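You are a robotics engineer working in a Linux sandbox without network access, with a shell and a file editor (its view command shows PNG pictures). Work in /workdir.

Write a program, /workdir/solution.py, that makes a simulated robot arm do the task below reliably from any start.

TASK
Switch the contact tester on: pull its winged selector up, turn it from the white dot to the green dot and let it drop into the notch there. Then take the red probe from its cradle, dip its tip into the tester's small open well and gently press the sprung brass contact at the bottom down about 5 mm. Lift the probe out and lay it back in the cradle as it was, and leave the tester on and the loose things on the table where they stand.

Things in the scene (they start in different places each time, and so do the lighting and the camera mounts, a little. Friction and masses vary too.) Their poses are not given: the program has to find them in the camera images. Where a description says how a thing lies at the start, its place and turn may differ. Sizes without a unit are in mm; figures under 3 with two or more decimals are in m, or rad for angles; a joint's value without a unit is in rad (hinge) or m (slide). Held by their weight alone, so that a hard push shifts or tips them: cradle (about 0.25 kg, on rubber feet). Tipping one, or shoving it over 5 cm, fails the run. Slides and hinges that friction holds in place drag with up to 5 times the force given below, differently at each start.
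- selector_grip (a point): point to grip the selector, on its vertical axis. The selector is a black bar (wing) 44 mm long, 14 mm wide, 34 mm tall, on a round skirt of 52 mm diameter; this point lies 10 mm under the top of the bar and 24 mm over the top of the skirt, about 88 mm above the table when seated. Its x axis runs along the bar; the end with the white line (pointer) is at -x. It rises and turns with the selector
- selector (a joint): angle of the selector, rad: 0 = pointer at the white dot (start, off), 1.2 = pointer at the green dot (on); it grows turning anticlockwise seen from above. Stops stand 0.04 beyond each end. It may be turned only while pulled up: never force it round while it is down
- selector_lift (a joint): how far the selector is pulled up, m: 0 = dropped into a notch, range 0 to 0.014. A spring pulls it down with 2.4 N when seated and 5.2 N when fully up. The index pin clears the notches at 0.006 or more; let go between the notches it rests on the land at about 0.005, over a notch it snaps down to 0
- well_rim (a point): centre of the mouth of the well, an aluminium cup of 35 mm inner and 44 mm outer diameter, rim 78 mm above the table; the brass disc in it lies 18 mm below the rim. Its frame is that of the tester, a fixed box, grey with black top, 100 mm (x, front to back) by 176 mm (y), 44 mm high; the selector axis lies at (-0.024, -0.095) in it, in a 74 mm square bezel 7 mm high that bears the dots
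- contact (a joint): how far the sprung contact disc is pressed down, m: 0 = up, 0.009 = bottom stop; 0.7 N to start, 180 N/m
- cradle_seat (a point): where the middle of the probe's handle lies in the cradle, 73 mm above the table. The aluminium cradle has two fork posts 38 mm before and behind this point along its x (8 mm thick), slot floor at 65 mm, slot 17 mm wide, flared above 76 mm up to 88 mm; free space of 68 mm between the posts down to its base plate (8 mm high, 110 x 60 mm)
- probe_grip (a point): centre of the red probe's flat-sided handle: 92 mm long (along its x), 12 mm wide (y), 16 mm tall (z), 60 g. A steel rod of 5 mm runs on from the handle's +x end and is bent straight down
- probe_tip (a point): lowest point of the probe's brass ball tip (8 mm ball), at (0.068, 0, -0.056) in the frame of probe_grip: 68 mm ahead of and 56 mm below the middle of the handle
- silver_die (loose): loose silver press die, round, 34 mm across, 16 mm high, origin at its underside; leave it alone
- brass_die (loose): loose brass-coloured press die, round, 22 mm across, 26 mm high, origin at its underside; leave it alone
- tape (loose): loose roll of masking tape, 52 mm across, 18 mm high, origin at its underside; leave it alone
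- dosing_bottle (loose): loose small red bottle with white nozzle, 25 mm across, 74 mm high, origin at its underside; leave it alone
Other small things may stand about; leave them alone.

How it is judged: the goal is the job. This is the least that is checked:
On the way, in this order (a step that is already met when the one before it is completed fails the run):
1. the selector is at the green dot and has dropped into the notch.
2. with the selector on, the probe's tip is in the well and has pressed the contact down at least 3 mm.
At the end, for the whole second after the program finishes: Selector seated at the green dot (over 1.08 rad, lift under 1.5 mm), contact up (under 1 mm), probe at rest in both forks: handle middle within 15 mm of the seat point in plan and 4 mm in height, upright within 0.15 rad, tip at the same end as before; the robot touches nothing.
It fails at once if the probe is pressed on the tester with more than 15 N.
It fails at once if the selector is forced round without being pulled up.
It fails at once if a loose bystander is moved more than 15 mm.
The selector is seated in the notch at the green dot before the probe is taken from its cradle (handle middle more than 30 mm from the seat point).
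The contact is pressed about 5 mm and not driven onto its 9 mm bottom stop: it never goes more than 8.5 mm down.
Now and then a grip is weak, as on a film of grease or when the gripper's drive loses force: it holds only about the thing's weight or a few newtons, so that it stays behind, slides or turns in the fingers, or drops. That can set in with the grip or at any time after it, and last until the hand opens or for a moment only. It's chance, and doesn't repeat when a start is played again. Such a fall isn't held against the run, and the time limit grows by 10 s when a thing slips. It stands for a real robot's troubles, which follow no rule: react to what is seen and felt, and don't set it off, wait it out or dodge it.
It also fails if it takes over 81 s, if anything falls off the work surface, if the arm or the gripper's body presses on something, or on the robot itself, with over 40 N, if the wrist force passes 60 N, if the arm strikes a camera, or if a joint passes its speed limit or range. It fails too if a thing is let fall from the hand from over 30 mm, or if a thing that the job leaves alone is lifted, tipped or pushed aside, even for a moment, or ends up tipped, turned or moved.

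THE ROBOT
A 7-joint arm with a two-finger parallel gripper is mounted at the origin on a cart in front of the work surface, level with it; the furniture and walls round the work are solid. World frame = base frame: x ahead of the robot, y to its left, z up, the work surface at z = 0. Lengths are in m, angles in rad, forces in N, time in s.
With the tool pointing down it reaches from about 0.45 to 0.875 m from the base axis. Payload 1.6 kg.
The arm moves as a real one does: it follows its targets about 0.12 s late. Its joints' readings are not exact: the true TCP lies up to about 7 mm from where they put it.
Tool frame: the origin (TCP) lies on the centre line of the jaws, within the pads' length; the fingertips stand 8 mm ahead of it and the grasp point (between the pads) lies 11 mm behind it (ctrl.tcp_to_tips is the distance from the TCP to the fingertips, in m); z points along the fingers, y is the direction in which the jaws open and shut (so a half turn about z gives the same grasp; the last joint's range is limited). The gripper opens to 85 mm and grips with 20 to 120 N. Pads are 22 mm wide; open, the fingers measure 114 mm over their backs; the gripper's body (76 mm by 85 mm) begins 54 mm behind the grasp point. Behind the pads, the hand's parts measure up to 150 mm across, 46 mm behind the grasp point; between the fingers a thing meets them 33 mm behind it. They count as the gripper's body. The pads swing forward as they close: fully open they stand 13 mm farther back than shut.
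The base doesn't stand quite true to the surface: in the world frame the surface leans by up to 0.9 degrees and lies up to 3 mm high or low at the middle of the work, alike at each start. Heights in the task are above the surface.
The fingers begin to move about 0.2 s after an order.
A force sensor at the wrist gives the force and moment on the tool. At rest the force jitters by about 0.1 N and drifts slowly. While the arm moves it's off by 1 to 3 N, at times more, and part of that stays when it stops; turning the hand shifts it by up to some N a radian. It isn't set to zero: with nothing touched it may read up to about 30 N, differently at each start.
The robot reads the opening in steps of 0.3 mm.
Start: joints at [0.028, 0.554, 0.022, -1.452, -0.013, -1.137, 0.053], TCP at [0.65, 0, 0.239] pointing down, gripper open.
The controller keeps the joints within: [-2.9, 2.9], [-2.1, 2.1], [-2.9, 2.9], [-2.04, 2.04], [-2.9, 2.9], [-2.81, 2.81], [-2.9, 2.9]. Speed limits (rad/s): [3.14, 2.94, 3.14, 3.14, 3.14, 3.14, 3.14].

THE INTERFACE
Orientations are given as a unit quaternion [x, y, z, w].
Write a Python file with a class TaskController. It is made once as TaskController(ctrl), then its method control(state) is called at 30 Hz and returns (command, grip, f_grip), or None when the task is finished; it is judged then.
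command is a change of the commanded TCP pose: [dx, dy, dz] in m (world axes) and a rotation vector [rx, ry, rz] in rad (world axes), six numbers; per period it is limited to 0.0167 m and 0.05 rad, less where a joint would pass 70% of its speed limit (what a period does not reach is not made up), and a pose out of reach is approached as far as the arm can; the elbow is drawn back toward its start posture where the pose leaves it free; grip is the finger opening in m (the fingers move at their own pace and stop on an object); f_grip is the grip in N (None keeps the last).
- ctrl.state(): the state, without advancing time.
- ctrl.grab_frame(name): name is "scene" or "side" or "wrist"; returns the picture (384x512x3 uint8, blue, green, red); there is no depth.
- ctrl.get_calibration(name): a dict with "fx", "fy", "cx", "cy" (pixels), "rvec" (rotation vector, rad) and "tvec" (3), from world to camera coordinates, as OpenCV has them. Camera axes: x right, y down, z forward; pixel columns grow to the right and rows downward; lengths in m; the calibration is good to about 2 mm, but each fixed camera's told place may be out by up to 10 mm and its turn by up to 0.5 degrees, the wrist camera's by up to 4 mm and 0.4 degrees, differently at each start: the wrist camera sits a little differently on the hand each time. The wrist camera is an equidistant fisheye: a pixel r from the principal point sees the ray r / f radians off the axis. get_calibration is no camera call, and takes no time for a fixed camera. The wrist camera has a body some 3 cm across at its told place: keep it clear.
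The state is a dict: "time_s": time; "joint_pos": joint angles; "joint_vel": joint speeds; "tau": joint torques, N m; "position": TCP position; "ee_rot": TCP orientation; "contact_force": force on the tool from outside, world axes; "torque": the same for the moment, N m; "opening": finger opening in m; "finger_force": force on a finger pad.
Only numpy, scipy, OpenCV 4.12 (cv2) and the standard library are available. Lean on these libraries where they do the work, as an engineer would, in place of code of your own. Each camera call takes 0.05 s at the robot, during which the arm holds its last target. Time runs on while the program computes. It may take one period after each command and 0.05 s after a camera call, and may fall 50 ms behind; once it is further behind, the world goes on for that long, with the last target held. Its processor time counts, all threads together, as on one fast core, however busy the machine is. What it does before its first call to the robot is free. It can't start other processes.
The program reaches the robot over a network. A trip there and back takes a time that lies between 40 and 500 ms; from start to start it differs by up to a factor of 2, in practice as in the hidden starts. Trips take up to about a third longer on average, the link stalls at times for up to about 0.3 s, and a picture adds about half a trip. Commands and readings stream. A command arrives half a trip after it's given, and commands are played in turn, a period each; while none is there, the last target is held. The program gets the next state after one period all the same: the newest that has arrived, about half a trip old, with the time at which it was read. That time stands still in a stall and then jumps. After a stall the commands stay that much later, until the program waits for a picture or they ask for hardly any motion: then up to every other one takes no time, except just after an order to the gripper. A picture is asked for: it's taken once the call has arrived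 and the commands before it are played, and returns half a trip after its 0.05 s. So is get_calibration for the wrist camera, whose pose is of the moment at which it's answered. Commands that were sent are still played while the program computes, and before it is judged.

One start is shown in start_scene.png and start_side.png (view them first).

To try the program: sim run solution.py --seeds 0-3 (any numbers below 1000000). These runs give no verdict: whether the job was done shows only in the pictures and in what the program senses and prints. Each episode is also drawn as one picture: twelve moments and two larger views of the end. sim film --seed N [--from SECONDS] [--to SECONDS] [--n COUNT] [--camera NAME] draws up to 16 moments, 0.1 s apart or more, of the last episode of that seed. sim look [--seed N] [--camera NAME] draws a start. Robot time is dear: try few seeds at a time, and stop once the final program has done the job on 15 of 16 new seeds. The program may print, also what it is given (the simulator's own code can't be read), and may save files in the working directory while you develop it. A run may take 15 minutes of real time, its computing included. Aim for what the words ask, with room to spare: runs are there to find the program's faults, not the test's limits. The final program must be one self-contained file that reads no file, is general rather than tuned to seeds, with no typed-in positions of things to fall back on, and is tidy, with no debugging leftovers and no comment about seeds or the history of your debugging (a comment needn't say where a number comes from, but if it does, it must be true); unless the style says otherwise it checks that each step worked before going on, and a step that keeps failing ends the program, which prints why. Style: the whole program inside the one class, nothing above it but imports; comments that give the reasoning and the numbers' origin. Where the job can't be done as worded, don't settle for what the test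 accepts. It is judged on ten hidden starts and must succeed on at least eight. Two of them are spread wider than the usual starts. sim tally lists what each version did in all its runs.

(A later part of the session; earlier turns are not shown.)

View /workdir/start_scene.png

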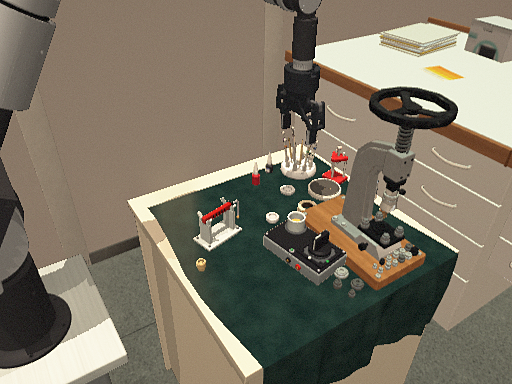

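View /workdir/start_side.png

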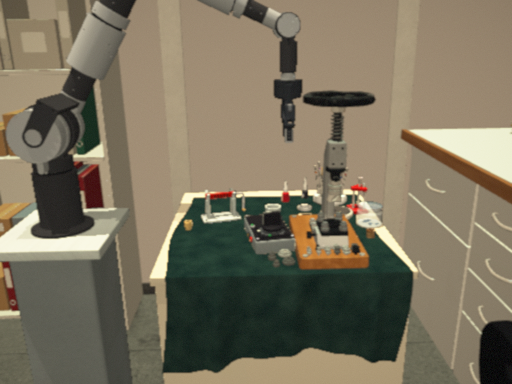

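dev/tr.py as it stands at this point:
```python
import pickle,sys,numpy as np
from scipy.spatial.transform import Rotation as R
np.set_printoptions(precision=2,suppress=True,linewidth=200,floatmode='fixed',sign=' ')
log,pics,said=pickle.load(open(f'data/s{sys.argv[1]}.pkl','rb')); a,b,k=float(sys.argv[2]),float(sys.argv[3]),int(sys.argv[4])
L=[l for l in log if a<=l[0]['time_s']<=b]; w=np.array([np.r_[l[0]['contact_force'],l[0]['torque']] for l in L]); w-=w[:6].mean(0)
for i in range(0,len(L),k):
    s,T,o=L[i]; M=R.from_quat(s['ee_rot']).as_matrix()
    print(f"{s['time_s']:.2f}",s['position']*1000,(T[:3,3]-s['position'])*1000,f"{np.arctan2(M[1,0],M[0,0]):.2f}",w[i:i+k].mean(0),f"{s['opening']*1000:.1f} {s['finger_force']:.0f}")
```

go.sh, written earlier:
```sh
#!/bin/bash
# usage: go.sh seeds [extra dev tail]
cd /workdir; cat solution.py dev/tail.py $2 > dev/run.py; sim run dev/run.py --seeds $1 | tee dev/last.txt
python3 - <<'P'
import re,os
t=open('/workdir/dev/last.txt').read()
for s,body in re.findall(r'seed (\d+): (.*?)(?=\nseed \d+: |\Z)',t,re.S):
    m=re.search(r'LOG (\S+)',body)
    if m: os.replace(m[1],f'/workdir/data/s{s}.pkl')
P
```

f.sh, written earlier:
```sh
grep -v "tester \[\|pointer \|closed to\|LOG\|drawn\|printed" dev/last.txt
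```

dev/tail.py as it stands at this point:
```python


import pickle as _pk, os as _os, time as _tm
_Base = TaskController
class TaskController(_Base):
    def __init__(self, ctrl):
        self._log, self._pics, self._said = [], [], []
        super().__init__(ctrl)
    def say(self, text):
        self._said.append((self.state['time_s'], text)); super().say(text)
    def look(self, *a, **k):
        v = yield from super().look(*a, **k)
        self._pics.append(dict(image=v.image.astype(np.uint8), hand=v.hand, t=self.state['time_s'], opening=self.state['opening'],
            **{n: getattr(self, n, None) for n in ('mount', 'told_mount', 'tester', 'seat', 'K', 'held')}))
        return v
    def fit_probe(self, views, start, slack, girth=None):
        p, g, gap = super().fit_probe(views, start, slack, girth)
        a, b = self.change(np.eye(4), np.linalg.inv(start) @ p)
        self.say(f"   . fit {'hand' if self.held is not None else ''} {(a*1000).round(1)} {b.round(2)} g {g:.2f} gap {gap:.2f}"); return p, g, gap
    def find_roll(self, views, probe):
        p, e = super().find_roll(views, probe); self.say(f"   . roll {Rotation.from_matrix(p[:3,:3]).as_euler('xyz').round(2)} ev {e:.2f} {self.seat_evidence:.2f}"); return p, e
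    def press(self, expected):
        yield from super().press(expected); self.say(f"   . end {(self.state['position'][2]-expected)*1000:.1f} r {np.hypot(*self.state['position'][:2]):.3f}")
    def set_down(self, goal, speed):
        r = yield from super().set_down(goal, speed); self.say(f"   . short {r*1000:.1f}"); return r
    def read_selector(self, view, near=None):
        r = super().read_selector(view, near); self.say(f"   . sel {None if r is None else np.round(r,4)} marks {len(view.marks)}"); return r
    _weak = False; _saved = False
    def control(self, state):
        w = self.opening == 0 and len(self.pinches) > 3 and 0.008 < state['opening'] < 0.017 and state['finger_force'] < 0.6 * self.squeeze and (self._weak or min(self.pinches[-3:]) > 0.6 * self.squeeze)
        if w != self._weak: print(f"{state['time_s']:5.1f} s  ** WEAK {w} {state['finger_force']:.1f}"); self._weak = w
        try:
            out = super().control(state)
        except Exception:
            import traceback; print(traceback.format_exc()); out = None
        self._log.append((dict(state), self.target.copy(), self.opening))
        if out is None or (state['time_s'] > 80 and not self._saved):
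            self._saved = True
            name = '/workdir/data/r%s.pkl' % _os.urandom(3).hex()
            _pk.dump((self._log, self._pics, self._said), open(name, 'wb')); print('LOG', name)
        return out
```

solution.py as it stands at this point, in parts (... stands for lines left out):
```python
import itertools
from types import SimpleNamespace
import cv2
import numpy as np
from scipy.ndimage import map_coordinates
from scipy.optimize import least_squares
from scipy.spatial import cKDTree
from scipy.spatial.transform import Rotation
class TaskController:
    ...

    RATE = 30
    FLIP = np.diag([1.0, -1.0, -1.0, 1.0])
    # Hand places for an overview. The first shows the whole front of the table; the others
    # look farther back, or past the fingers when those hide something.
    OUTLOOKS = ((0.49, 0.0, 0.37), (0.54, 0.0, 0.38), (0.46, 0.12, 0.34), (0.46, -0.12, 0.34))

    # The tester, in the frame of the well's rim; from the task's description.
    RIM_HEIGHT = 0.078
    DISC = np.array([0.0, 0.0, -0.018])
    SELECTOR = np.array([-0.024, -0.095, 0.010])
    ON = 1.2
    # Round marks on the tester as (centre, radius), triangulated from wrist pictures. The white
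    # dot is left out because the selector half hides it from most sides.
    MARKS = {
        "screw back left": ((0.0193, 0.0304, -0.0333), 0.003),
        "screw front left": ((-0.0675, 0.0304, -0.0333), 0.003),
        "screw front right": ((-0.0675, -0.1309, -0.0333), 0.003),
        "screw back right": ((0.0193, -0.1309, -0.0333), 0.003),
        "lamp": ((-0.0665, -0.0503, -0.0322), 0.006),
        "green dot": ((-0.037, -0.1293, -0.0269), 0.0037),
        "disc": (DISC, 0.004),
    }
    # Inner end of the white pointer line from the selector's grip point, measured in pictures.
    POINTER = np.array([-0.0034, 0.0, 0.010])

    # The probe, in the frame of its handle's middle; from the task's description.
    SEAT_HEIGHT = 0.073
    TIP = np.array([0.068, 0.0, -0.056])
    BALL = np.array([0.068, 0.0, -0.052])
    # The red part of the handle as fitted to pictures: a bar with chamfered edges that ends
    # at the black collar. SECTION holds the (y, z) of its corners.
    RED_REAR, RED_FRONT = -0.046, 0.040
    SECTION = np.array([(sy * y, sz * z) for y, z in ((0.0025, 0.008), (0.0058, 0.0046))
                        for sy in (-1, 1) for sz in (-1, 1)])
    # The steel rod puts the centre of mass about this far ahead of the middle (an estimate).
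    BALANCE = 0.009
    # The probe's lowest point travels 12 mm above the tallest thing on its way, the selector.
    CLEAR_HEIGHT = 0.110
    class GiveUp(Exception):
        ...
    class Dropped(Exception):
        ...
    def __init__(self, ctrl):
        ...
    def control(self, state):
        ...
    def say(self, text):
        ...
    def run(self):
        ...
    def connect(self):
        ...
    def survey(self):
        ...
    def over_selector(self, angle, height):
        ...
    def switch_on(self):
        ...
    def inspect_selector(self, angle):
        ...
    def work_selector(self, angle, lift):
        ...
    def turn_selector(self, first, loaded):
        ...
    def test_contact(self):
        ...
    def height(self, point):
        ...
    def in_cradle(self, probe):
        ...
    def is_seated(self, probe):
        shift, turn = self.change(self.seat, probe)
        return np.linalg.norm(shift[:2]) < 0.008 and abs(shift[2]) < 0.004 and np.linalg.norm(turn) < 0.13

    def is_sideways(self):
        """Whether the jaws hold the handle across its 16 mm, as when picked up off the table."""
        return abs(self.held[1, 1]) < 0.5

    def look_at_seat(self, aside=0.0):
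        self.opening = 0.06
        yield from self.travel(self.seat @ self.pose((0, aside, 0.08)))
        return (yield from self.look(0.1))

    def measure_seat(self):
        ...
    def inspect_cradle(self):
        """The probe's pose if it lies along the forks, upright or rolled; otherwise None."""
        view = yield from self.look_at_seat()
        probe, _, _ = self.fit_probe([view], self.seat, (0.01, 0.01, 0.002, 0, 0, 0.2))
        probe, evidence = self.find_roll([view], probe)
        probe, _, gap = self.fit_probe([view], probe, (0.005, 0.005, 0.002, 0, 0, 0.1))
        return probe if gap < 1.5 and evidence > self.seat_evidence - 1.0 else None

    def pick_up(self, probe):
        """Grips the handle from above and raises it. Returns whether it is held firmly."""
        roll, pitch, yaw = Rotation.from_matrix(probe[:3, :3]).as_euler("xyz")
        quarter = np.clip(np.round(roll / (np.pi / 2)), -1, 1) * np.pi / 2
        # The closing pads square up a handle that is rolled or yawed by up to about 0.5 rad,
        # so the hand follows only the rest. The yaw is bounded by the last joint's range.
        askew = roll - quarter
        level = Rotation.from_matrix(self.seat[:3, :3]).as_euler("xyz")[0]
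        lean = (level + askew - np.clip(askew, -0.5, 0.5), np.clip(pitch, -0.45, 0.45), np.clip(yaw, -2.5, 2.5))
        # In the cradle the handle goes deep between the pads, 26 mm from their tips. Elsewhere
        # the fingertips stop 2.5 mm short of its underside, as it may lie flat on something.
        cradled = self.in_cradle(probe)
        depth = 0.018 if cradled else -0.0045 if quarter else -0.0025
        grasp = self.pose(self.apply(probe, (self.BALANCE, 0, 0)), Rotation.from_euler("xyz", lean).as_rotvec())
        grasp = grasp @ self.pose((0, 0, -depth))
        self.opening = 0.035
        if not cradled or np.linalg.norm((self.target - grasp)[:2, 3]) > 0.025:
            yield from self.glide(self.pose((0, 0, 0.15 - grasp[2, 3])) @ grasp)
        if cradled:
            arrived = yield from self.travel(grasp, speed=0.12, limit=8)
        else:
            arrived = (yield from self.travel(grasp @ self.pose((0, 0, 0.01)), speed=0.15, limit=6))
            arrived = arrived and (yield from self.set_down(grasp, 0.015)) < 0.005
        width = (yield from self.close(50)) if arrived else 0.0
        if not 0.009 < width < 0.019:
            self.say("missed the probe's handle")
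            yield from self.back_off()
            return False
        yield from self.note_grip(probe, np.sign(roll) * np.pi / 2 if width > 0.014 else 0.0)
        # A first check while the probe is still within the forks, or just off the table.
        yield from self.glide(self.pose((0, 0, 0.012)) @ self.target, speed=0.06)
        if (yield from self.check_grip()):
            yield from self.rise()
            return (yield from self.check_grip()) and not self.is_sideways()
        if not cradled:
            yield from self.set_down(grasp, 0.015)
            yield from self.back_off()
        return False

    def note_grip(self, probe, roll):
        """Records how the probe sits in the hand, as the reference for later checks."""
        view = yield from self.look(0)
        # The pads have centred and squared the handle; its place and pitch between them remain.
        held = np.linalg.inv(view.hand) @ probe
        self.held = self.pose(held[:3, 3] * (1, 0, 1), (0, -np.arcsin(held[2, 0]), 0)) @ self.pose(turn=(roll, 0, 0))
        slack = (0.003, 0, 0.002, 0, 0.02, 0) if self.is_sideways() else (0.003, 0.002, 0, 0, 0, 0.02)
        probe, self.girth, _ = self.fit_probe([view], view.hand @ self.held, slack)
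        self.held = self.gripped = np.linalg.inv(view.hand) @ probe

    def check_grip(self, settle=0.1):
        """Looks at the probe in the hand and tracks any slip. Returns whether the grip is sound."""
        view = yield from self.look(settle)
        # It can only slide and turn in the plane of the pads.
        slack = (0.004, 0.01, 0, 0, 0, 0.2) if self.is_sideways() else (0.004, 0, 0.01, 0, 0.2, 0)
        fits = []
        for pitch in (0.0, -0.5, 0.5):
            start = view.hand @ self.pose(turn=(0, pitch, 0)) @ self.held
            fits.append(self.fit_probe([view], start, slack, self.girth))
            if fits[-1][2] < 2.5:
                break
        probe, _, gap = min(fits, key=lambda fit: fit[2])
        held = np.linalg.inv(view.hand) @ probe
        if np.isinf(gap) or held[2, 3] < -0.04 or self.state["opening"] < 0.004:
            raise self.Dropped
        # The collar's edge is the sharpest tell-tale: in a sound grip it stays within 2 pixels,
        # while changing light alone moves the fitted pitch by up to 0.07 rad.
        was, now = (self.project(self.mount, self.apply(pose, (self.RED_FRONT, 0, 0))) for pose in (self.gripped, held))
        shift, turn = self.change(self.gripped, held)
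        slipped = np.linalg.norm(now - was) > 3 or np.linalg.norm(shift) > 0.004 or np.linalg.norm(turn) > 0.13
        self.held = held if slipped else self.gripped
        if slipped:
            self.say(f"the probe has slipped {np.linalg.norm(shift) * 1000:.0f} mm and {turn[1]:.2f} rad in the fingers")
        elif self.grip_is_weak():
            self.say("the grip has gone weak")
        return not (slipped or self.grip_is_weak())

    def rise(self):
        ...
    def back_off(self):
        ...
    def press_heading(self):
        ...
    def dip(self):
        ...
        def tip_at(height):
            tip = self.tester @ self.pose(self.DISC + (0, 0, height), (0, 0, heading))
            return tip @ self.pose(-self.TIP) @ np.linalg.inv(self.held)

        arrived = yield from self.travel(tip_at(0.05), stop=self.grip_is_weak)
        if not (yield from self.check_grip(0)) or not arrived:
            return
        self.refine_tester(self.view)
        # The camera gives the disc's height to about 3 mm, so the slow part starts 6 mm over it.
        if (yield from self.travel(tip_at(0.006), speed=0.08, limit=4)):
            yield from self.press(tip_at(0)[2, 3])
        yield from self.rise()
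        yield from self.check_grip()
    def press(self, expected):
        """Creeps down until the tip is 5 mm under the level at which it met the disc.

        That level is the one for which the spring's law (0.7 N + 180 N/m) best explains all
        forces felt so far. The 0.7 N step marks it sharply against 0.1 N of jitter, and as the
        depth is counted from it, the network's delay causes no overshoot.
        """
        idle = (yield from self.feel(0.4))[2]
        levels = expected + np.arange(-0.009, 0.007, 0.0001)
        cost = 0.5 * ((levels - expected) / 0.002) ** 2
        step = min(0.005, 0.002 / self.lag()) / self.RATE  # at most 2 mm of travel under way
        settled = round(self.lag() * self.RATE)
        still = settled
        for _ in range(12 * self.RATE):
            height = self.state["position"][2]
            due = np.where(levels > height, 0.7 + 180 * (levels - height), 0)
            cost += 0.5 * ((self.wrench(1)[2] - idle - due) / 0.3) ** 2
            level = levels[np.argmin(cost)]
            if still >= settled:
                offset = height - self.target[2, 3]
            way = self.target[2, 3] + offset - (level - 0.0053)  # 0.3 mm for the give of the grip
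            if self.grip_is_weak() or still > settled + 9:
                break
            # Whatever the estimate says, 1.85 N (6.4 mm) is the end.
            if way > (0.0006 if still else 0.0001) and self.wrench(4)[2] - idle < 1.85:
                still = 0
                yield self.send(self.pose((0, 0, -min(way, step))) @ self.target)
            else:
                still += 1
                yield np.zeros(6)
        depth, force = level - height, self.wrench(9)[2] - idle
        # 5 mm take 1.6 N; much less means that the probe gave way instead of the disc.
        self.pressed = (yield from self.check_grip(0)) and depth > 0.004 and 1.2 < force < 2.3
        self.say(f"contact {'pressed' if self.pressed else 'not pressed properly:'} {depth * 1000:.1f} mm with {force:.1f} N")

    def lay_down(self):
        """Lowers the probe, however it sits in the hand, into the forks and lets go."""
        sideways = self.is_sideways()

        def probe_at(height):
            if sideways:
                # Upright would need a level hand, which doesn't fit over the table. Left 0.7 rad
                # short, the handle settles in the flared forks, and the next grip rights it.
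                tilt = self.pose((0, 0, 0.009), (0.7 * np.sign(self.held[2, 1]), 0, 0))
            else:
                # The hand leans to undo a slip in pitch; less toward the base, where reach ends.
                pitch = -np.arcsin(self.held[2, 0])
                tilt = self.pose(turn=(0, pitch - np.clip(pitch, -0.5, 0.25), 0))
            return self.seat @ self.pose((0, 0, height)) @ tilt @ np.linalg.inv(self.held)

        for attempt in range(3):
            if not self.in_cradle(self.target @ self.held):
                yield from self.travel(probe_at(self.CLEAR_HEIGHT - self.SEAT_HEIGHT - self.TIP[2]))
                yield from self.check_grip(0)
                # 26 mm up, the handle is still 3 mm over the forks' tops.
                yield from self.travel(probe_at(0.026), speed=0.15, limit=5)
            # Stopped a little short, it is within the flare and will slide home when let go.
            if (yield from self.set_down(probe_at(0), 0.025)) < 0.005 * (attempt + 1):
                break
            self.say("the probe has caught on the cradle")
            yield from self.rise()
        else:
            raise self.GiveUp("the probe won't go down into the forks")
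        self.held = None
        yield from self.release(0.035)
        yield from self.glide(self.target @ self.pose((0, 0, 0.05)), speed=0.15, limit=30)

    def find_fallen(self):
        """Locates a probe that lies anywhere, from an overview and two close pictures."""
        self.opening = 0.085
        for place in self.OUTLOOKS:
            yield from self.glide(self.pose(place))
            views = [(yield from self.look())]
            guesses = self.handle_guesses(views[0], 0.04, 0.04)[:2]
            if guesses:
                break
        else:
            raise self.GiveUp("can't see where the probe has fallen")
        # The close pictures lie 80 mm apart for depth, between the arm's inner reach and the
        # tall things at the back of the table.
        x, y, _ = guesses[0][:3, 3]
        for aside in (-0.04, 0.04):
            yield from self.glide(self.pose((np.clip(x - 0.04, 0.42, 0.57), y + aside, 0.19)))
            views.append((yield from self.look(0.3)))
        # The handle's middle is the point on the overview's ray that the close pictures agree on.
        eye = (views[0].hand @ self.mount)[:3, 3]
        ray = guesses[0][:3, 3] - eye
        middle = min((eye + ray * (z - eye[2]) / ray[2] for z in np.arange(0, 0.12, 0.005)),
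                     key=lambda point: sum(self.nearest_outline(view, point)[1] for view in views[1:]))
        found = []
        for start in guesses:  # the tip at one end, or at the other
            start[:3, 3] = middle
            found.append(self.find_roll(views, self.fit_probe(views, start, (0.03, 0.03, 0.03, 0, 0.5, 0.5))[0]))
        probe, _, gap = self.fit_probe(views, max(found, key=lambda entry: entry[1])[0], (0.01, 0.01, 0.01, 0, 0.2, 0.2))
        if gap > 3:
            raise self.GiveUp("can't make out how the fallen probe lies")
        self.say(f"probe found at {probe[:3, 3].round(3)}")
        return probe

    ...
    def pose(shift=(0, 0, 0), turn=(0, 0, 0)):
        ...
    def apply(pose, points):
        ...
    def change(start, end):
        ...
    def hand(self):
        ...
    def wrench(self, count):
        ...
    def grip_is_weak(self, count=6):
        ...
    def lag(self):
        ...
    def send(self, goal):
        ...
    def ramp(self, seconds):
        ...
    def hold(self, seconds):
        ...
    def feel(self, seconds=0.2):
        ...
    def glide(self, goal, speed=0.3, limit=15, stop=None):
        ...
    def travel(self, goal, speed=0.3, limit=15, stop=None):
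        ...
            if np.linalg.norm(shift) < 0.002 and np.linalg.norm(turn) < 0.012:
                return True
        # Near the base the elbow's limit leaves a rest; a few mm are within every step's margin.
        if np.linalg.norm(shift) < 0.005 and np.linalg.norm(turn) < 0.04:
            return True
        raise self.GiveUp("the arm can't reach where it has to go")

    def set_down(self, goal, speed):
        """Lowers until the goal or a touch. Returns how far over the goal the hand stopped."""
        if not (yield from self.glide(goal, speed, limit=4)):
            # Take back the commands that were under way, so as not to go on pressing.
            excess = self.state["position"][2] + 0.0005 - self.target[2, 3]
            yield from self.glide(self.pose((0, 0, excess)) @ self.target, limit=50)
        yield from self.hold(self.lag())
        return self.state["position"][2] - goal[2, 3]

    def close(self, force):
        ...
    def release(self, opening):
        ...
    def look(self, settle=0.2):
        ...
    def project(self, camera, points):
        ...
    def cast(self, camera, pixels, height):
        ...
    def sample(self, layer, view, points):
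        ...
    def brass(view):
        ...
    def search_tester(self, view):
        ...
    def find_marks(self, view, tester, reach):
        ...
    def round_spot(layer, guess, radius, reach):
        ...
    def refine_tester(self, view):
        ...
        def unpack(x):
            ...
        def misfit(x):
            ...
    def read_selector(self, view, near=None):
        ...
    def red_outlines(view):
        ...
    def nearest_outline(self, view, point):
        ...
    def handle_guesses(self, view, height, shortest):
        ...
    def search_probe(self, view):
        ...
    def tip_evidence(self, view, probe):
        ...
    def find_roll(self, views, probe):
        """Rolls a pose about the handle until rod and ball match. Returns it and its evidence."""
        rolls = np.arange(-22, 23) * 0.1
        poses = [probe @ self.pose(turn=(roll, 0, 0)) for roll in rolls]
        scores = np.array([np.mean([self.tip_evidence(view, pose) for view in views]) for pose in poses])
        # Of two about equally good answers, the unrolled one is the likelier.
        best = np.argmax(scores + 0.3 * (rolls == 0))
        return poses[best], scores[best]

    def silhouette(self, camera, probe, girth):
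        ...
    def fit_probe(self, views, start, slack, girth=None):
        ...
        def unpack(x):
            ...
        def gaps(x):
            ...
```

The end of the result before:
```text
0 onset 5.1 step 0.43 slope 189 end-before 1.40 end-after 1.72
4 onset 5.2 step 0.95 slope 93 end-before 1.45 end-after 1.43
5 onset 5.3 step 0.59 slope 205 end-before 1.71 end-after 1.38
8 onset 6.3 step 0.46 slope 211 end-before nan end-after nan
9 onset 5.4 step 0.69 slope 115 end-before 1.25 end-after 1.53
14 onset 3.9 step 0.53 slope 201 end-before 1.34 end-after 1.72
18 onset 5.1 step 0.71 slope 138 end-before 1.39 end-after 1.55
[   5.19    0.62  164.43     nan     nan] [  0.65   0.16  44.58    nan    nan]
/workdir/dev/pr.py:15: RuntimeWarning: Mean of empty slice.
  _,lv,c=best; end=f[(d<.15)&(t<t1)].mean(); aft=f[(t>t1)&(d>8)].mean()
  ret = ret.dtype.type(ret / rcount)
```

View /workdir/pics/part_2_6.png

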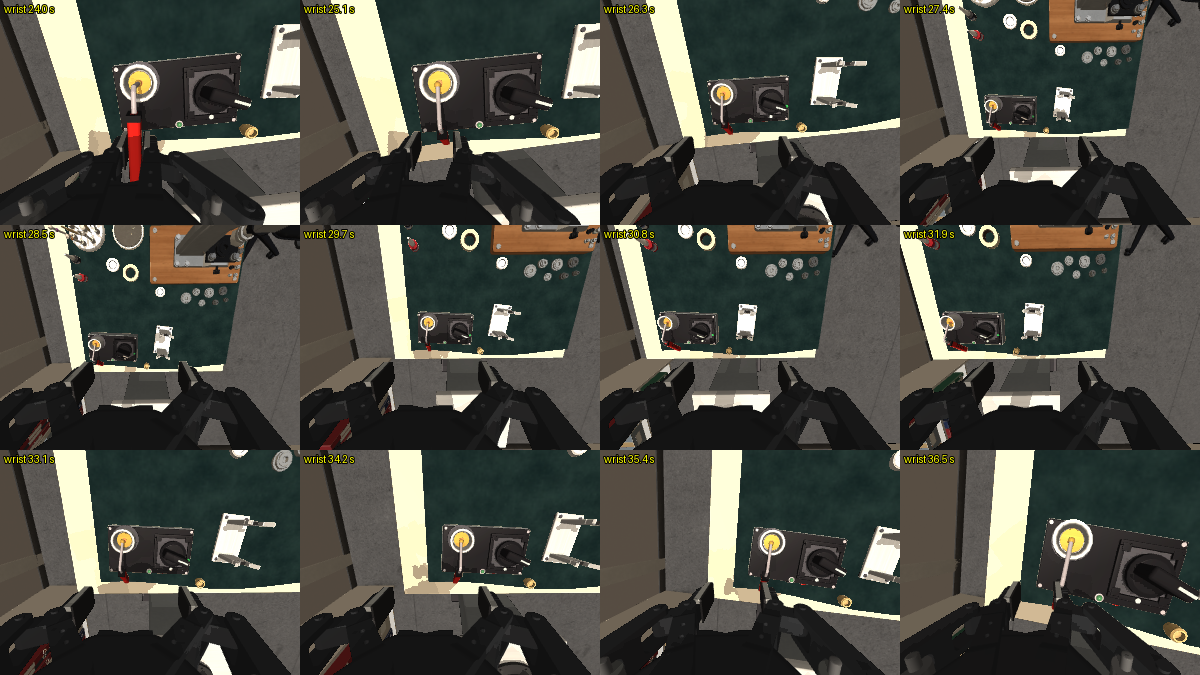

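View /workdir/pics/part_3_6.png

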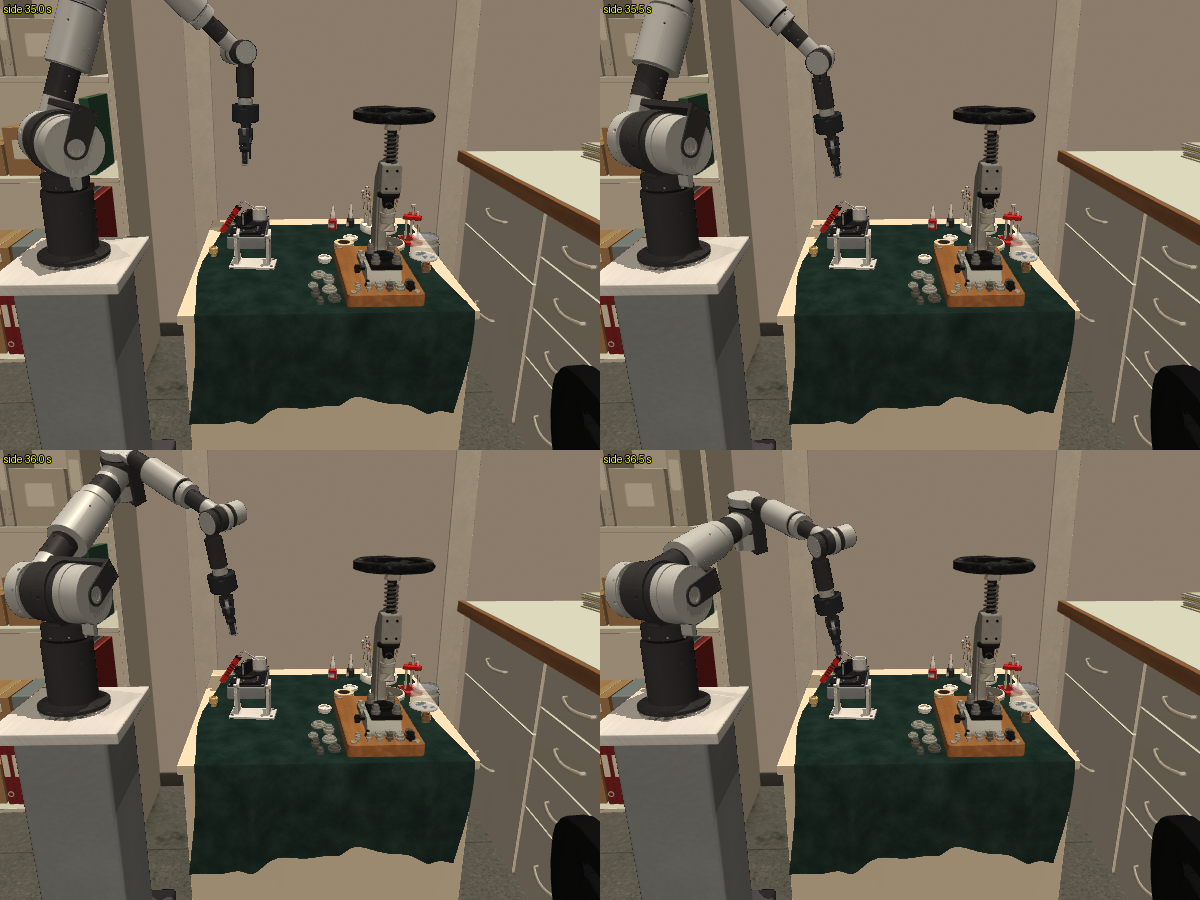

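```bash
cd /workdir; python3 dev/tr.py 8 28.6 31.3 3
```

```text
28.60 [ 554.91  130.59  100.73] [-0.07 -0.09 -1.62] -0.08 [ 0.01 -0.05  0.07 -0.00  0.00  0.00] 11.4 51
28.69 [ 554.89  130.56  100.25] [-0.06 -0.06 -1.64] -0.08 [-0.01  0.05 -0.07  0.00 -0.00 -0.00] 11.4 51
28.79 [ 554.89  130.58   99.74] [-0.06 -0.08 -1.62] -0.08 [-0.04  0.07  0.48  0.01 -0.02  0.01] 11.4 51
28.90 [ 554.94  130.53   99.24] [-0.11 -0.03 -1.63] -0.08 [ 0.01 -0.04  0.46 -0.01 -0.02 -0.00] 11.4 51
29.00 [ 554.94  130.60   98.80] [-0.10 -0.10 -1.69] -0.08 [-0.02 -0.00  0.62 -0.00 -0.02  0.01] 11.4 51
29.10 [ 554.96  130.57   98.46] [-0.13 -0.07 -1.85] -0.08 [-0.17  0.01  0.78 -0.00 -0.02  0.01] 11.4 51
29.19 [ 554.97  130.57   98.02] [-0.13 -0.07 -1.91] -0.08 [ 0.04  0.09  0.83 -0.00 -0.04 -0.00] 11.4 51
29.29 [ 554.95  130.58   97.47] [-0.11 -0.08 -1.86] -0.08 [-0.09 -0.01  0.71 -0.00 -0.06  0.00] 11.4 51
29.40 [ 554.96  130.60   96.92] [-0.12 -0.10 -1.81] -0.08 [-0.02 -0.11  1.00 -0.00 -0.06 -0.01] 11.4 51
29.49 [ 554.96  130.57   96.46] [-0.12 -0.07 -1.85] -0.08 [-0.02 -0.11  1.10 -0.00 -0.06  0.01] 11.4 51
29.59 [ 554.93  130.59   95.96] [-0.10 -0.09 -1.85] -0.08 [ 0.03  0.07  1.20 -0.00 -0.07 -0.00] 11.4 51
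29.70 [ 554.92  130.58   95.42] [-0.09 -0.08 -1.80] -0.08 [ 0.05  0.05  1.44 -0.01 -0.07 -0.00] 11.4 51
29.79 [ 554.96  130.54   94.97] [-0.12 -0.05 -1.52] -0.08 [ 0.02 -0.30  1.35 -0.01 -0.09  0.01] 11.4 51
29.89 [ 554.93  130.60   94.47] [-0.09 -0.10 -1.02] -0.08 [ 0.00 -0.10  1.62 -0.00 -0.09  0.00] 11.4 51
29.99 [ 554.94  130.57   93.99] [-0.10 -0.07 -0.55] -0.08 [ 0.03  0.08  1.69  0.00 -0.10  0.01] 11.4 51
30.09 [ 554.92  130.54   93.79] [-0.08 -0.04 -0.35] -0.08 [ 0.25 -0.05  1.64  0.01 -0.12  0.00] 11.4 51
30.20 [ 554.93  130.58   93.69] [-0.09 -0.08 -0.25] -0.08 [ 0.20 -0.12  1.63  0.02 -0.14  0.00] 11.4 51
30.29 [ 554.91  130.58   93.60] [-0.08 -0.08 -0.16] -0.08 [ 0.29 -0.01  1.75  0.01 -0.16  0.01] 11.4 51
30.39 [ 554.87  130.54   93.49] [-0.03 -0.04 -0.05] -0.08 [ 0.36 -0.07  1.82 -0.01 -0.16  0.00] 11.4 51
30.73 [ 554.72  130.47   93.27] [ 0.12  0.03  3.91] -0.08 [ 0.26  0.01  1.57 -0.03 -0.14 -0.00] 11.4 51
30.83 [ 554.78  130.46   93.54] [  0.06   0.04  13.84] -0.08 [ 0.14 -0.09  1.23 -0.00 -0.08 -0.00] 11.4 51
30.93 [ 554.46  130.38   94.83] [  0.37   0.12  26.49] -0.08 [ 0.03 -0.02  0.04 -0.01 -0.11  0.01] 11.4 51
31.02 [ 553.15  130.11  101.31] [  1.69   0.39  33.94] -0.08 [-0.17  0.03 -0.72 -0.01 -0.00 -0.00] 11.4 51
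31.13 [ 553.99  130.43  115.39] [  0.85   0.06  30.06] -0.08 [ 0.37  0.30 -0.47 -0.00 -0.00  0.00] 11.4 51
31.23 [ 555.01  130.60  130.58] [-0.18 -0.10 18.60] -0.08 [ 0.05  0.03  0.31 -0.02 -0.00 -0.00] 11.4 51
```

```bash
cd /workdir; python3 - <<'E'
s=open('solution.py').read()
def rep(a,b):
    global s
    assert s.count(a)==1,(a,s.count(a)); s=s.replace(a,b)
def between(a,b,new):
    global s
    i=s.index(a); j=s.index(b,i); s=s[:i]+new+s[j:]
rep('''
    # The tester, in the frame''','''    # Room for the wrist, 0.3 m behind the TCP. Nearer to the base than WRIST_NEAR the elbow is at
    # its limit. The press's hand wheel, triangulated from the fixed cameras, overhangs to x = 0.665.
    WRIST_NEAR, WRIST_FAR = 0.45, 0.61

    # The tester, in the frame''')
rep("    BALL = np.array([0.068, 0.0, -0.052])\n","    BALL = np.array([0.068, 0.0, -0.052])\n    FORK = np.array([0.038, 0.0, -0.008])  # where the handle rests on the front fork\n")
rep('''    def look_at_seat(self''','''    def is_upright(self):
        return self.held[1, 1] > 0.5

    def may_lean(self, hand):
        """Whether a leaning hand leaves the wrist room, or at least no less than an upright one."""
        tcp, wrist = self.apply(hand, [(0, 0, 0), (0, 0, 0.3)])[:, :2]
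        return (hand[2, 2] > np.cos(0.55) and wrist[0] < max(self.WRIST_FAR, tcp[0])
                and np.linalg.norm(wrist) > min(self.WRIST_NEAR, np.linalg.norm(tcp)))

    def look_at_seat(self''')
between("    def pick_up(self","        width = (yield from self.close(50))",'''    def grasp_for(self, probe):
        """The hand pose that grips the handle from above, on its two most nearly upright faces."""
        roll, pitch, yaw = Rotation.from_matrix(probe[:3, :3]).as_euler("xyz")
        level_roll, level_pitch, _ = Rotation.from_matrix(self.seat[:3, :3]).as_euler("xyz")
        # In the cradle the handle goes deep between the pads, 26 mm from their tips. Elsewhere
        # the fingertips stop 2.5 mm short of its underside, as it may lie flat on something.
        depth = 0.018 if self.in_cradle(probe) else -0.0045 if abs(np.sin(roll)) > 0.7 else -0.0025
        # The closing pads square up a rolled handle, and one whose yaw is beyond the last joint's
        # range. Its pitch the hand follows as far as it has room to.
        for share in np.linspace(1, 0, 11):
            lean = Rotation.from_euler("xyz", (level_roll, level_pitch + share * (pitch - level_pitch), np.clip(yaw, -2.5, 2.5)))
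            grasp = self.pose(self.apply(probe, (self.BALANCE, 0, 0)), lean.as_rotvec()) @ self.pose((0, 0, -depth))
            if self.may_lean(grasp):
                break
        return grasp

    def pick_up(self, probe):
        """Grips the handle and raises it. Returns whether it is held firmly and upright."""
        grasp, cradled = self.grasp_for(probe), self.in_cradle(probe)
        self.opening = 0.035
        if not cradled or np.linalg.norm((self.target - grasp)[:2, 3]) > 0.025:
            yield from self.travel(self.pose((0, 0, 0.15 - grasp[2, 3])) @ grasp)
        if cradled:
            arrived = yield from self.travel(grasp, speed=0.12, limit=8)
        else:
            # The arm is stiff, so the last part, where a finger may meet something, is slow.
            arrived = yield from self.travel(self.pose((0, 0, 0.02)) @ grasp, speed=0.1, limit=6)
            arrived = arrived and (yield from self.set_down(grasp, 0.015)) < 0.005
''')
rep("        yield from self.note_grip(probe, np.sign(roll) * np.pi / 2 if width > 0.014 else 0.0)\n","        yield from self.note_grip(probe, width)\n")
rep("return (yield from self.check_grip()) and not self.is_sideways()","return (yield from self.check_grip()) and self.is_upright()")
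rep("def note_grip(self, probe, roll):","def note_grip(self, probe, width):")
rep('''        held = np.linalg.inv(view.hand) @ probe
        self.held = self.pose(held[:3, 3] * (1, 0, 1)''','''        # The opening, 12 or 16 mm, tells which faces they bear on.
        held = np.linalg.inv(view.hand) @ probe
        roll = np.copysign(np.pi / 2, held[2, 1]) if width > 0.014 else 0.0 if held[2, 2] > 0 else np.pi
        self.held = self.pose(held[:3, 3] * (1, 0, 1)''')
rep('''        yield from self.rise()
        yield from self.check_grip()

    def press''','''        yield from self.rise()

    def press''')
between('''        idle = (yield from self.feel(0.4))[2]''',"    def find_fallen",'''        idle = (yield from self.feel(0.4))[2]
        levels = expected + np.arange(-0.009, 0.007, 0.0001)
        prior = ((levels - expected) / 0.002) ** 2
        # The sensor's zero wanders by some 0.2 N, so each level gets the zero that suits it best;
        # the 12 readings at rest count as readings without misfit.
        count, total, squares = 12, np.zeros_like(levels), np.zeros_like(levels)
        step = min(0.005, 0.002 / self.lag()) / self.RATE  # at most 2 mm of travel under way
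        settled = round(self.lag() * self.RATE)
        still = settled
        for _ in range(12 * self.RATE):
            height = self.state["position"][2]
            misfit = self.wrench(1)[2] - idle - np.where(levels > height, 0.7 + 180 * (levels - height), 0)
            count, total, squares = count + 1, total + misfit, squares + misfit ** 2
            level = levels[np.argmin(prior + (squares - total ** 2 / count) / 0.25 ** 2)]
            if still >= settled:
                offset = height - self.target[2, 3]
            # The measured forces show that the grip gives about 0.6 mm; the hand goes that much further.
            way = self.target[2, 3] + offset - (level - 0.0056)
            if self.grip_is_weak() or still > settled + 9:
                break
            # Whatever the estimate says, 1.9 N (6.7 mm) is the end.
            if way > (0.0008 if still else 0.0001) and self.wrench(4)[2] - idle < 1.9:
                still = 0
                yield self.send(self.pose((0, 0, -min(way, step))) @ self.target)
            else:
                still += 1
                yield np.zeros(6)
        depth, force = level - height - 0.0006, self.wrench(9)[2] - idle
        # 5 mm take 1.6 N. Under 1 N the disc was missed, or the probe gave way instead of it.
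        self.pressed = (yield from self.check_grip(0)) and depth > 0.0035 and force > 1.0
        self.say(f"contact {'pressed' if self.pressed else 'not pressed properly:'} {depth * 1000:.1f} mm with {force:.1f} N")

    def laying_poses(self):
        """The hand poses at which the held probe first meets the forks, and lies in both."""
        roll, pitch, _ = Rotation.from_matrix(self.held[:3, :3]).as_euler("xyz")
        to_hand = np.linalg.inv(self.held)
        if not self.is_upright():
            # A level hand doesn't fit over the table, but one rolled by 1.05 rad does, and by
            # 0.87 rad over the tester. That tips the handle past its diagonal, so it settles in
            # the flared forks a quarter turn nearer to upright, and the next grip squares it.
            tester = self.apply(np.linalg.inv(self.seat) @ self.tester, self.SELECTOR / 2)
            side = np.sign(roll) if self.is_sideways() else -np.sign(tester[1])
            lean = 0.87 if np.hypot(tester[0], tester[1] - 0.09 * side) < 0.16 else 1.05
            hand = self.seat @ self.pose((0, 0, 0.006), (roll - side * lean, 0, 0)) @ to_hand
            return hand, hand
        # The hand leans to undo a slip in pitch, as far as it has room to. With the rest, the
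        # handle meets one fork first and is turned in the pads about it as the hand goes on down.
        fork = self.FORK * (np.copysign(1, pitch), 1, 1)
        for share in np.linspace(0, 1, 11):
            tilted = self.seat @ self.pose(fork, (0, share * pitch, 0)) @ self.pose(-fork)
            if self.may_lean(tilted @ to_hand):
                break
        pinched = (-self.held[0, 3] / self.held[0, 0], 0, 0)
        return tilted @ to_hand, self.pose(self.apply(self.seat - tilted, pinched)) @ tilted @ to_hand

    def lay_down(self):
        """Lowers the probe, however it sits in the hand, into the forks and lets go."""

        def over_forks(height):
            return self.pose(height * self.seat[:3, 2]) @ self.laying_poses()[0]

        for attempt in range(3):
            if not self.in_cradle(self.target @ self.held):
                yield from self.travel(over_forks(self.CLEAR_HEIGHT - self.SEAT_HEIGHT - self.TIP[2]))
                yield from self.check_grip(0)
                # 26 mm up, the handle is still 3 mm over the forks' tops.
                yield from self.travel(over_forks(0.026), speed=0.15, limit=5)
            # Stopped a little short, it is within the flare and will slide home when let go.
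            if (yield from self.set_down(over_forks(0), 0.025)) < 0.005 * (attempt + 1):
                break
            self.say("the probe has caught on the cradle")
            yield from self.rise()
        else:
            raise self.GiveUp("the probe won't go down into the forks")
        touching, lying = self.laying_poses()
        if touching[2, 3] - lying[2, 3] > 0.002:
            self.squeeze = 20.0
            yield from self.hold(0.2)
            yield from self.set_down(lying, 0.02, limit=10)
        self.held = None
        yield from self.release(0.035)
        yield from self.glide(self.target @ self.pose((0, 0, 0.05)), speed=0.15, limit=30)

''')
rep("def set_down(self, goal, speed):","def set_down(self, goal, speed, limit=4):")
rep("self.glide(goal, speed, limit=4))","self.glide(goal, speed, limit))")
rep("np.arange(-22, 23) * 0.1","np.arange(-31, 32) * 0.1")
rep("Creeps down until the tip is 5 mm under the level at which it met the disc.","Creeps down until the tip is 5 mm under the level at which it met the disc.")
open('solution.py','w').write(s)
t=open('dev/tail.py').read()
t=t.replace("def set_down(self, goal, speed):","def set_down(self, goal, speed, limit=4):").replace("super().set_down(goal, speed)","super().set_down(goal, speed, limit)")
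open('dev/tail.py','w').write(t)
E
cat > dev/inj2.py <<'E'
_B2 = TaskController
class TaskController(_B2):
    # fault injection: the selector is let slip mid-turn once; the probe is first gripped nose-up by 0.3 rad and laid back without leaning
    _g = 0; _n = None
    def turn_selector(self, first, loaded):
        if self._n is None: self._n = -18; self.say('INJECT selector slip')
        return (yield from super().turn_selector(first, loaded))
    def grasp_for(self, probe):
        g = super().grasp_for(probe); self._g += 1
        return g @ self.pose((0,0,.018),(0,0.3,0)) @ self.pose((0,0,-.016)) if self._g == 1 else g
    def may_lean(self, hand): return self._g != 1 and super().may_lean(hand)
    def dip(self):
        if self._g > 1: yield from super().dip()
    def control(self, state):
        out = super().control(state)
        if self._n is not None and out is not None:
            self._n += 1
            if 0 <= self._n < 3: out = (out[0], 0.016, out[2])
        return out
E
./go.sh 7 dev/inj2.py >/dev/null; sh f.sh;  ./go.sh 12,10 dev/inj.py >/dev/null; sh f.sh | grep -v "sel "
```

```text
seed 7: ran (56.32 s, 0.28 s of it while the program computed)
  peaks (forces smoothed over 0.04 s; joint_speed as a share of its limit): {'wrist_N': 13.45, 'joint_speed': 0.44}
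      6.3 s     . sel [ 0.02   -0.0015] marks 5
      6.3 s  selector at 0.02 rad, -1.5 mm up
      9.5 s     . sel [0.04 0.01] marks 0
      9.6 s  INJECT selector slip
     10.5 s  ** WEAK True 0.4
     10.5 s  the selector's pull has eased
     10.7 s  ** WEAK False 24.3
     10.9 s     . sel [0.5204 0.004 ] marks 0
     11.0 s  the selector isn't held up firmly
     13.2 s     . sel [0.52   0.0035] marks 5
     13.2 s  selector at 0.52 rad, 3.5 mm up
     16.1 s     . sel [0.54   0.0105] marks 0
     20.2 s     . sel [ 1.2e+00 -1.0e-03] marks 4
     20.2 s  selector at 1.20 rad, -1.0 mm up
     22.4 s     . fit  [ 3.7 -0.6  0.5] [-0.   -0.   -0.01] g 0.98 gap 0.27
     25.8 s     . fit hand [-4.6  0.1 -0. ] [0. 0. 0.] g 1.04 gap 1.39
     26.5 s     . fit hand [-0.3 -0.   0.3] [ 0.    0.02 -0.  ] g 1.04 gap 1.47
     27.7 s     . fit hand [0.2 0.  0.8] [-0.    0.04  0.  ] g 1.04 gap 1.61
     28.8 s     . fit hand [-0.3  0.  -0.1] [-0.    0.01  0.  ] g 1.04 gap 1.46
     31.8 s     . short 0.7
     33.5 s     . short 0.7
     35.6 s     . fit  [ 4.1 -0.2  0.7] [ 0. -0. -0.] g 0.98 gap 0.36
     35.6 s     . roll [-0.01 -0.02  0.23] ev 3.00 3.00
     35.6 s     . fit  [ 0.1 -0.   0.4] [0. 0. 0.] g 0.98 gap 0.36
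     38.1 s     . fit hand [ 0. -0.  0.] [0. 0. 0.] g 1.03 gap 0.67
     38.7 s     . fit hand [ 1.   0.  -0.5] [ 0.   -0.05 -0.  ] g 1.03 gap 0.78
     39.9 s     . fit hand [ 0.4  0.  -0.3] [-0.   -0.02  0.  ] g 1.03 gap 0.49
     41.7 s     . fit hand [ 0.7  0.  -0.5] [-0.   -0.04  0.  ] g 1.03 gap 0.66
     46.4 s     . fit hand [ 1.   0.  -0.2] [-0.   -0.06 -0.  ] g 1.03 gap 0.75
     46.4 s  contact pressed 5.0 mm with 1.6 N
     46.4 s     . end -4.9 r 0.406
     49.7 s     . fit hand [0.  0.  0.4] [ 0.   -0.01  0.  ] g 1.03 gap 0.56
     52.8 s     . short 0.3
     54.9 s     . fit  [0.6 0.1 0.6] [ 0.  0. -0.] g 0.97 gap 0.30
     54.9 s     . roll [-0.01 -0.02  0.23] ev 3.00 3.00
     54.9 s     . fit  [ 0.1 -0.   0.2] [-0. -0. -0.] g 0.97 gap 0.30
     54.9 s  done: tester on, contact pressed, probe back in its cradle
1 run
seed 12: stopped at 81.00 s: out of time (81.0 s, 0.84 s of it while the program computed)
  peaks (forces smoothed over 0.04 s; joint_speed as a share of its limit): {'wrist_N': 9.65, 'joint_speed': 0.54}
      6.0 s  selector at 0.06 rad, -1.5 mm up
     14.2 s  selector at 1.20 rad, 0.5 mm up
     17.6 s     . fit  [ 1.3 -1.   1.5] [-0.   -0.   -0.01] g 0.94 gap 0.30
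     21.1 s     . fit hand [-0.   0.3 -0. ] [-0. -0. -0.] g 1.00 gap 0.47
     21.1 s  ** WEAK True 26.1
     21.7 s     . fit hand [0.1 0.  0.2] [ 0. -0. -0.] g 1.00 gap 0.49
     21.7 s  the grip has gone weak
     22.8 s     . short -0.3
     22.9 s  ** WEAK False 26.2
     26.0 s     . fit  [-0.   0.1  0.5] [-0.  0.  0.] g 0.94 gap 0.29
     26.0 s     . roll [ 0.   -0.02 -0.26] ev 2.87 2.75
     26.0 s     . fit  [ 0.  -0.   0.2] [-0. -0. -0.] g 0.94 gap 0.29
     28.5 s     . fit hand [-0.1  0.2  0. ] [-0. -0. -0.] g 1.00 gap 0.48
     29.2 s     . fit hand [-0.   0.  -0.1] [-0. -0.  0.] g 1.00 gap 0.47
     30.4 s     . fit hand [0.2 0.  0.2] [ 0. -0.  0.] g 1.00 gap 0.41
     30.4 s  INJECT in 98
     32.2 s     . fit hand [0.2 0.  0. ] [-0. -0. -0.] g 1.00 gap 0.43
     34.2 s  ** WEAK True 19.6
     34.4 s  ** WEAK False 0.0
     34.4 s  the probe has dropped out of the fingers
     40.5 s     . fit  [ 3.9 -0.5 -4.9] [-0.   -0.02  0.  ] g 1.01 gap 0.23
     40.5 s     . roll [ 3.1  -0.02 -0.9 ] ev 2.17 2.75
     40.5 s     . fit  [ 3.1  0.5 -5.1] [0.   0.03 0.  ] g 1.00 gap 0.21
     40.5 s     . roll [2.1  0.03 2.25] ev 1.19 2.75
     40.5 s     . fit  [-0.   0.   0.2] [-0. -0.  0.] g 1.02 gap 0.29
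     40.5 s  probe found at [0.459 0.002 0.01 ]
     45.9 s  move ended by a force of 4 N
     46.3 s     . short 5.3
     46.3 s  missed the probe's handle
     50.0 s     . fit  [-0.  0.  0.] [0. 0. 0.] g 1.00 gap inf
     50.0 s     . roll [ 0.   -0.02 -0.26] ev 0.24 2.75
     50.0 s     . fit  [-0.  0.  0.] [0. 0. 0.] g 1.00 gap inf
     54.6 s     . fit  [ 3.6 -0.9 -6.1] [-0.   -0.01 -0.  ] g 1.01 gap 0.24
     54.6 s     . roll [ 3.1  -0.01 -0.9 ] ev 2.27 2.75
     54.6 s     . fit  [ 3.4  0.9 -6.3] [-0.    0.03 -0.  ] g 1.01 gap 0.23
     54.6 s     . roll [1.9  0.03 2.24] ev 1.18 2.75
     54.6 s     . fit  [-0.   0.   0.2] [ 0. -0.  0.] g 1.02 gap 0.28
     54.6 s  probe found at [0.459 0.002 0.009]
     59.5 s  move ended by a force of 4 N
     60.0 s     . short 11.7
     60.0 s  missed the probe's handle
     62.7 s     . fit  [-0.  0.  0.] [0. 0. 0.] g 1.00 gap inf
     62.7 s     . roll [ 0.   -0.02 -0.26] ev 0.29 2.75
     62.7 s     . fit  [-0.  0.  0.] [0. 0. 0.] g 1.00 gap inf
     67.3 s     . fit  [ 3.7 -0.8 -6.2] [ 0.   -0.01 -0.  ] g 1.01 gap 0.22
     67.3 s     . roll [ 3.1  -0.01 -0.9 ] ev 2.19 2.75
     67.3 s     . fit  [ 3.2  0.7 -6.3] [ 0.    0.03 -0.  ] g 1.01 gap 0.21
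     67.3 s     . roll [2.1  0.03 2.24] ev 1.29 2.75
     67.3 s     . fit  [-0.   0.   0.2] [ 0. -0.  0.] g 1.02 gap 0.27
     67.3 s  probe found at [0.459 0.001 0.009]
     72.1 s  move ended by a force of 4 N
     72.6 s     . short 13.1
     72.6 s  missed the probe's handle
     75.3 s     . fit  [-0.  0.  0.] [0. 0. 0.] g 1.00 gap inf
     75.3 s     . roll [ 0.   -0.02 -0.26] ev 0.47 2.75
     75.3 s     . fit  [-0.  0.  0.] [0. 0. 0.] g 1.00 gap inf
     79.8 s     . fit  [ 3.7 -0.9 -6.3] [ 0.   -0.01 -0.  ] g 1.01 gap 0.22
     79.8 s     . roll [ 3.1  -0.01 -0.9 ] ev 2.34 2.75
     79.8 s     . fit  [ 3.3  0.9 -6.4] [ 0.    0.02 -0.  ] g 1.01 gap 0.20
     79.8 s     . roll [1.2  0.02 2.24] ev 1.30 2.75
     79.8 s     . fit  [-0.   0.   0.2] [-0. -0.  0.] g 1.02 gap 0.28
     79.8 s  probe found at [0.459 0.002 0.009]
seed 10: ran (91.62 s, 0.51 s of it while the program computed)
  peaks (forces smoothed over 0.04 s; joint_speed as a share of its limit): {'wrist_N': 18.52, 'joint_speed': 0.44}
      7.8 s  selector at 0.04 rad, 0.0 mm up
     16.4 s  selector at 1.20 rad, 0.0 mm up
     18.3 s     . fit  [ 2.7 -6.2  1.4] [-0.    0.   -0.01] g 0.99 gap 0.34
     20.8 s     . fit hand [-0.3 -0.  -0. ] [0.   0.   0.01] g 1.03 gap 1.02
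     20.8 s  ** WEAK True 8.6
     21.2 s  ** WEAK False 55.5
     21.4 s     . fit hand [ 0.1 -0.  -1.7] [ 0.   -0.05  0.  ] g 1.03 gap 0.85
     22.7 s     . fit hand [-0.   0.  -1.8] [ 0.   -0.05  0.  ] g 1.03 gap 0.69
     22.7 s  INJECT in 28
     23.9 s  ** WEAK True 18.4
     24.1 s  ** WEAK False 0.0
     25.0 s     . fit hand [36.5 -0.  25.1] [-0.   -1.04  0.  ] g 1.03 gap 4.65
     25.0 s     . fit hand [53.2  0.   6.3] [-0.   -0.54 -0.  ] g 1.03 gap 4.70
     25.0 s     . fit hand [12.5  0.  33.7] [ 0.   -1.54  0.  ] g 1.03 gap 4.63
     25.0 s  the probe has dropped out of the fingers
     30.8 s     . fit  [ 2.8  1.1 -2.9] [ 0.   -0.01  0.  ] g 1.26 gap 0.40
     30.8 s     . roll [ 1.6  -0.01  0.95] ev 3.00 2.82
     30.8 s     . fit  [ 4.  -1.1 -3.1] [-0.    0.04 -0.01] g 1.26 gap 0.40
     30.8 s     . roll [-0.    0.04 -2.2 ] ev 0.03 2.82
     30.8 s     . fit  [-0.   0.8  0. ] [0.   0.   0.01] g 1.01 gap 0.28
     30.8 s  probe found at [0.439 0.159 0.003]
     37.2 s     . short -0.3
     38.1 s     . fit hand [-0.9  0.  -0. ] [-0. -0.  0.] g 1.00 gap 0.28
     38.7 s     . fit hand [ 0.1 -0.1  0. ] [ 0.   -0.    0.01] g 1.00 gap 0.23
     40.0 s     . fit hand [ 0. -0.  0.] [ 0.  0. -0.] g 1.00 gap 0.20
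     42.3 s     . fit hand [ 0.2 -0.3  0. ] [ 0. -0.  0.] g 1.00 gap 0.24
     45.4 s     . short -0.2
     49.3 s     . fit  [ 3.2 -0.2 -0.1] [0. 0. 0.] g 1.36 gap 0.42
     49.3 s     . roll [ 1.   -0.02  0.25] ev 2.75 2.82
     49.3 s     . fit  [0.3 3.3 2. ] [-0. -0. -0.] g 1.04 gap 0.44
     51.7 s     . fit hand [-1.2 -0.   0.3] [ 0.    0.01 -0.  ] g 1.01 gap 1.33
     52.4 s     . fit hand [ 0.8 -0.2  0. ] [-0.    0.    0.04] g 1.01 gap 1.39
     53.1 s     . fit hand [ 0.9 -0.3  0. ] [0.   0.   0.05] g 1.01 gap 1.35
     55.0 s     . fit hand [ 0.7 -0.3  0. ] [-0.   -0.    0.03] g 1.01 gap 1.47
     58.0 s     . short -0.1
     62.0 s     . fit  [ 2.8  2.1 -0. ] [ 0. -0. -0.] g 0.97 gap 0.37
     62.0 s     . roll [-0.   -0.02  0.24] ev 2.74 2.82
     62.0 s     . fit  [-0.  0. -0.] [-0.  0. -0.] g 0.97 gap 0.37
     64.5 s     . fit hand [-0.7 -0.1  0. ] [ 0.   -0.    0.01] g 1.02 gap 0.96
     64.5 s  ** WEAK True 15.8
     65.2 s     . fit hand [ 1.   0.  -0.1] [-0.   -0.05 -0.  ] g 1.02 gap 1.03
     65.2 s  the grip has gone weak
     66.3 s     . short -0.1
     66.3 s  ** WEAK False 15.7
     69.5 s     . fit  [0.7 0.4 0.3] [-0.  0. -0.] g 0.97 gap 0.35
     69.5 s     . roll [-0.   -0.02  0.25] ev 2.97 2.82
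     69.5 s     . fit  [ 0.  -0.   0.1] [-0.  0. -0.] g 0.97 gap 0.35
     72.0 s     . fit hand [-0.5 -0.2  0. ] [-0.   -0.    0.01] g 1.02 gap 1.02
     72.7 s     . fit hand [ 0.5  0.  -0.2] [-0.   -0.03 -0.  ] g 1.02 gap 0.86
     73.8 s     . fit hand [ 0.3  0.  -0.3] [-0.   -0.02 -0.  ] g 1.02 gap 0.81
     76.9 s     . fit hand [-0.1  0.   0. ] [0.   0.01 0.  ] g 1.02 gap 0.87
     82.4 s     . fit hand [ 1.1 -0.   0.7] [-0.   -0.03 -0.  ] g 1.02 gap 0.97
     82.4 s  contact pressed 5.5 mm with 1.8 N
     82.4 s     . end -4.3 r 0.556
     85.0 s     . fit hand [0.8 0.  1. ] [-0.   -0.01 -0.  ] g 1.02 gap 0.78
     88.0 s     . short 0.9
     90.2 s     . fit  [0.6 0.3 0.7] [-0.  0. -0.] g 0.97 gap 0.36
     90.2 s     . roll [-0.   -0.02  0.24] ev 2.83 2.82
     90.2 s     . fit  [ 0.1 -0.   0.3] [ 0.  0. -0.] g 0.97 gap 0.36
     90.2 s  done: tester on, contact pressed, probe back in its cradle
2 run
```

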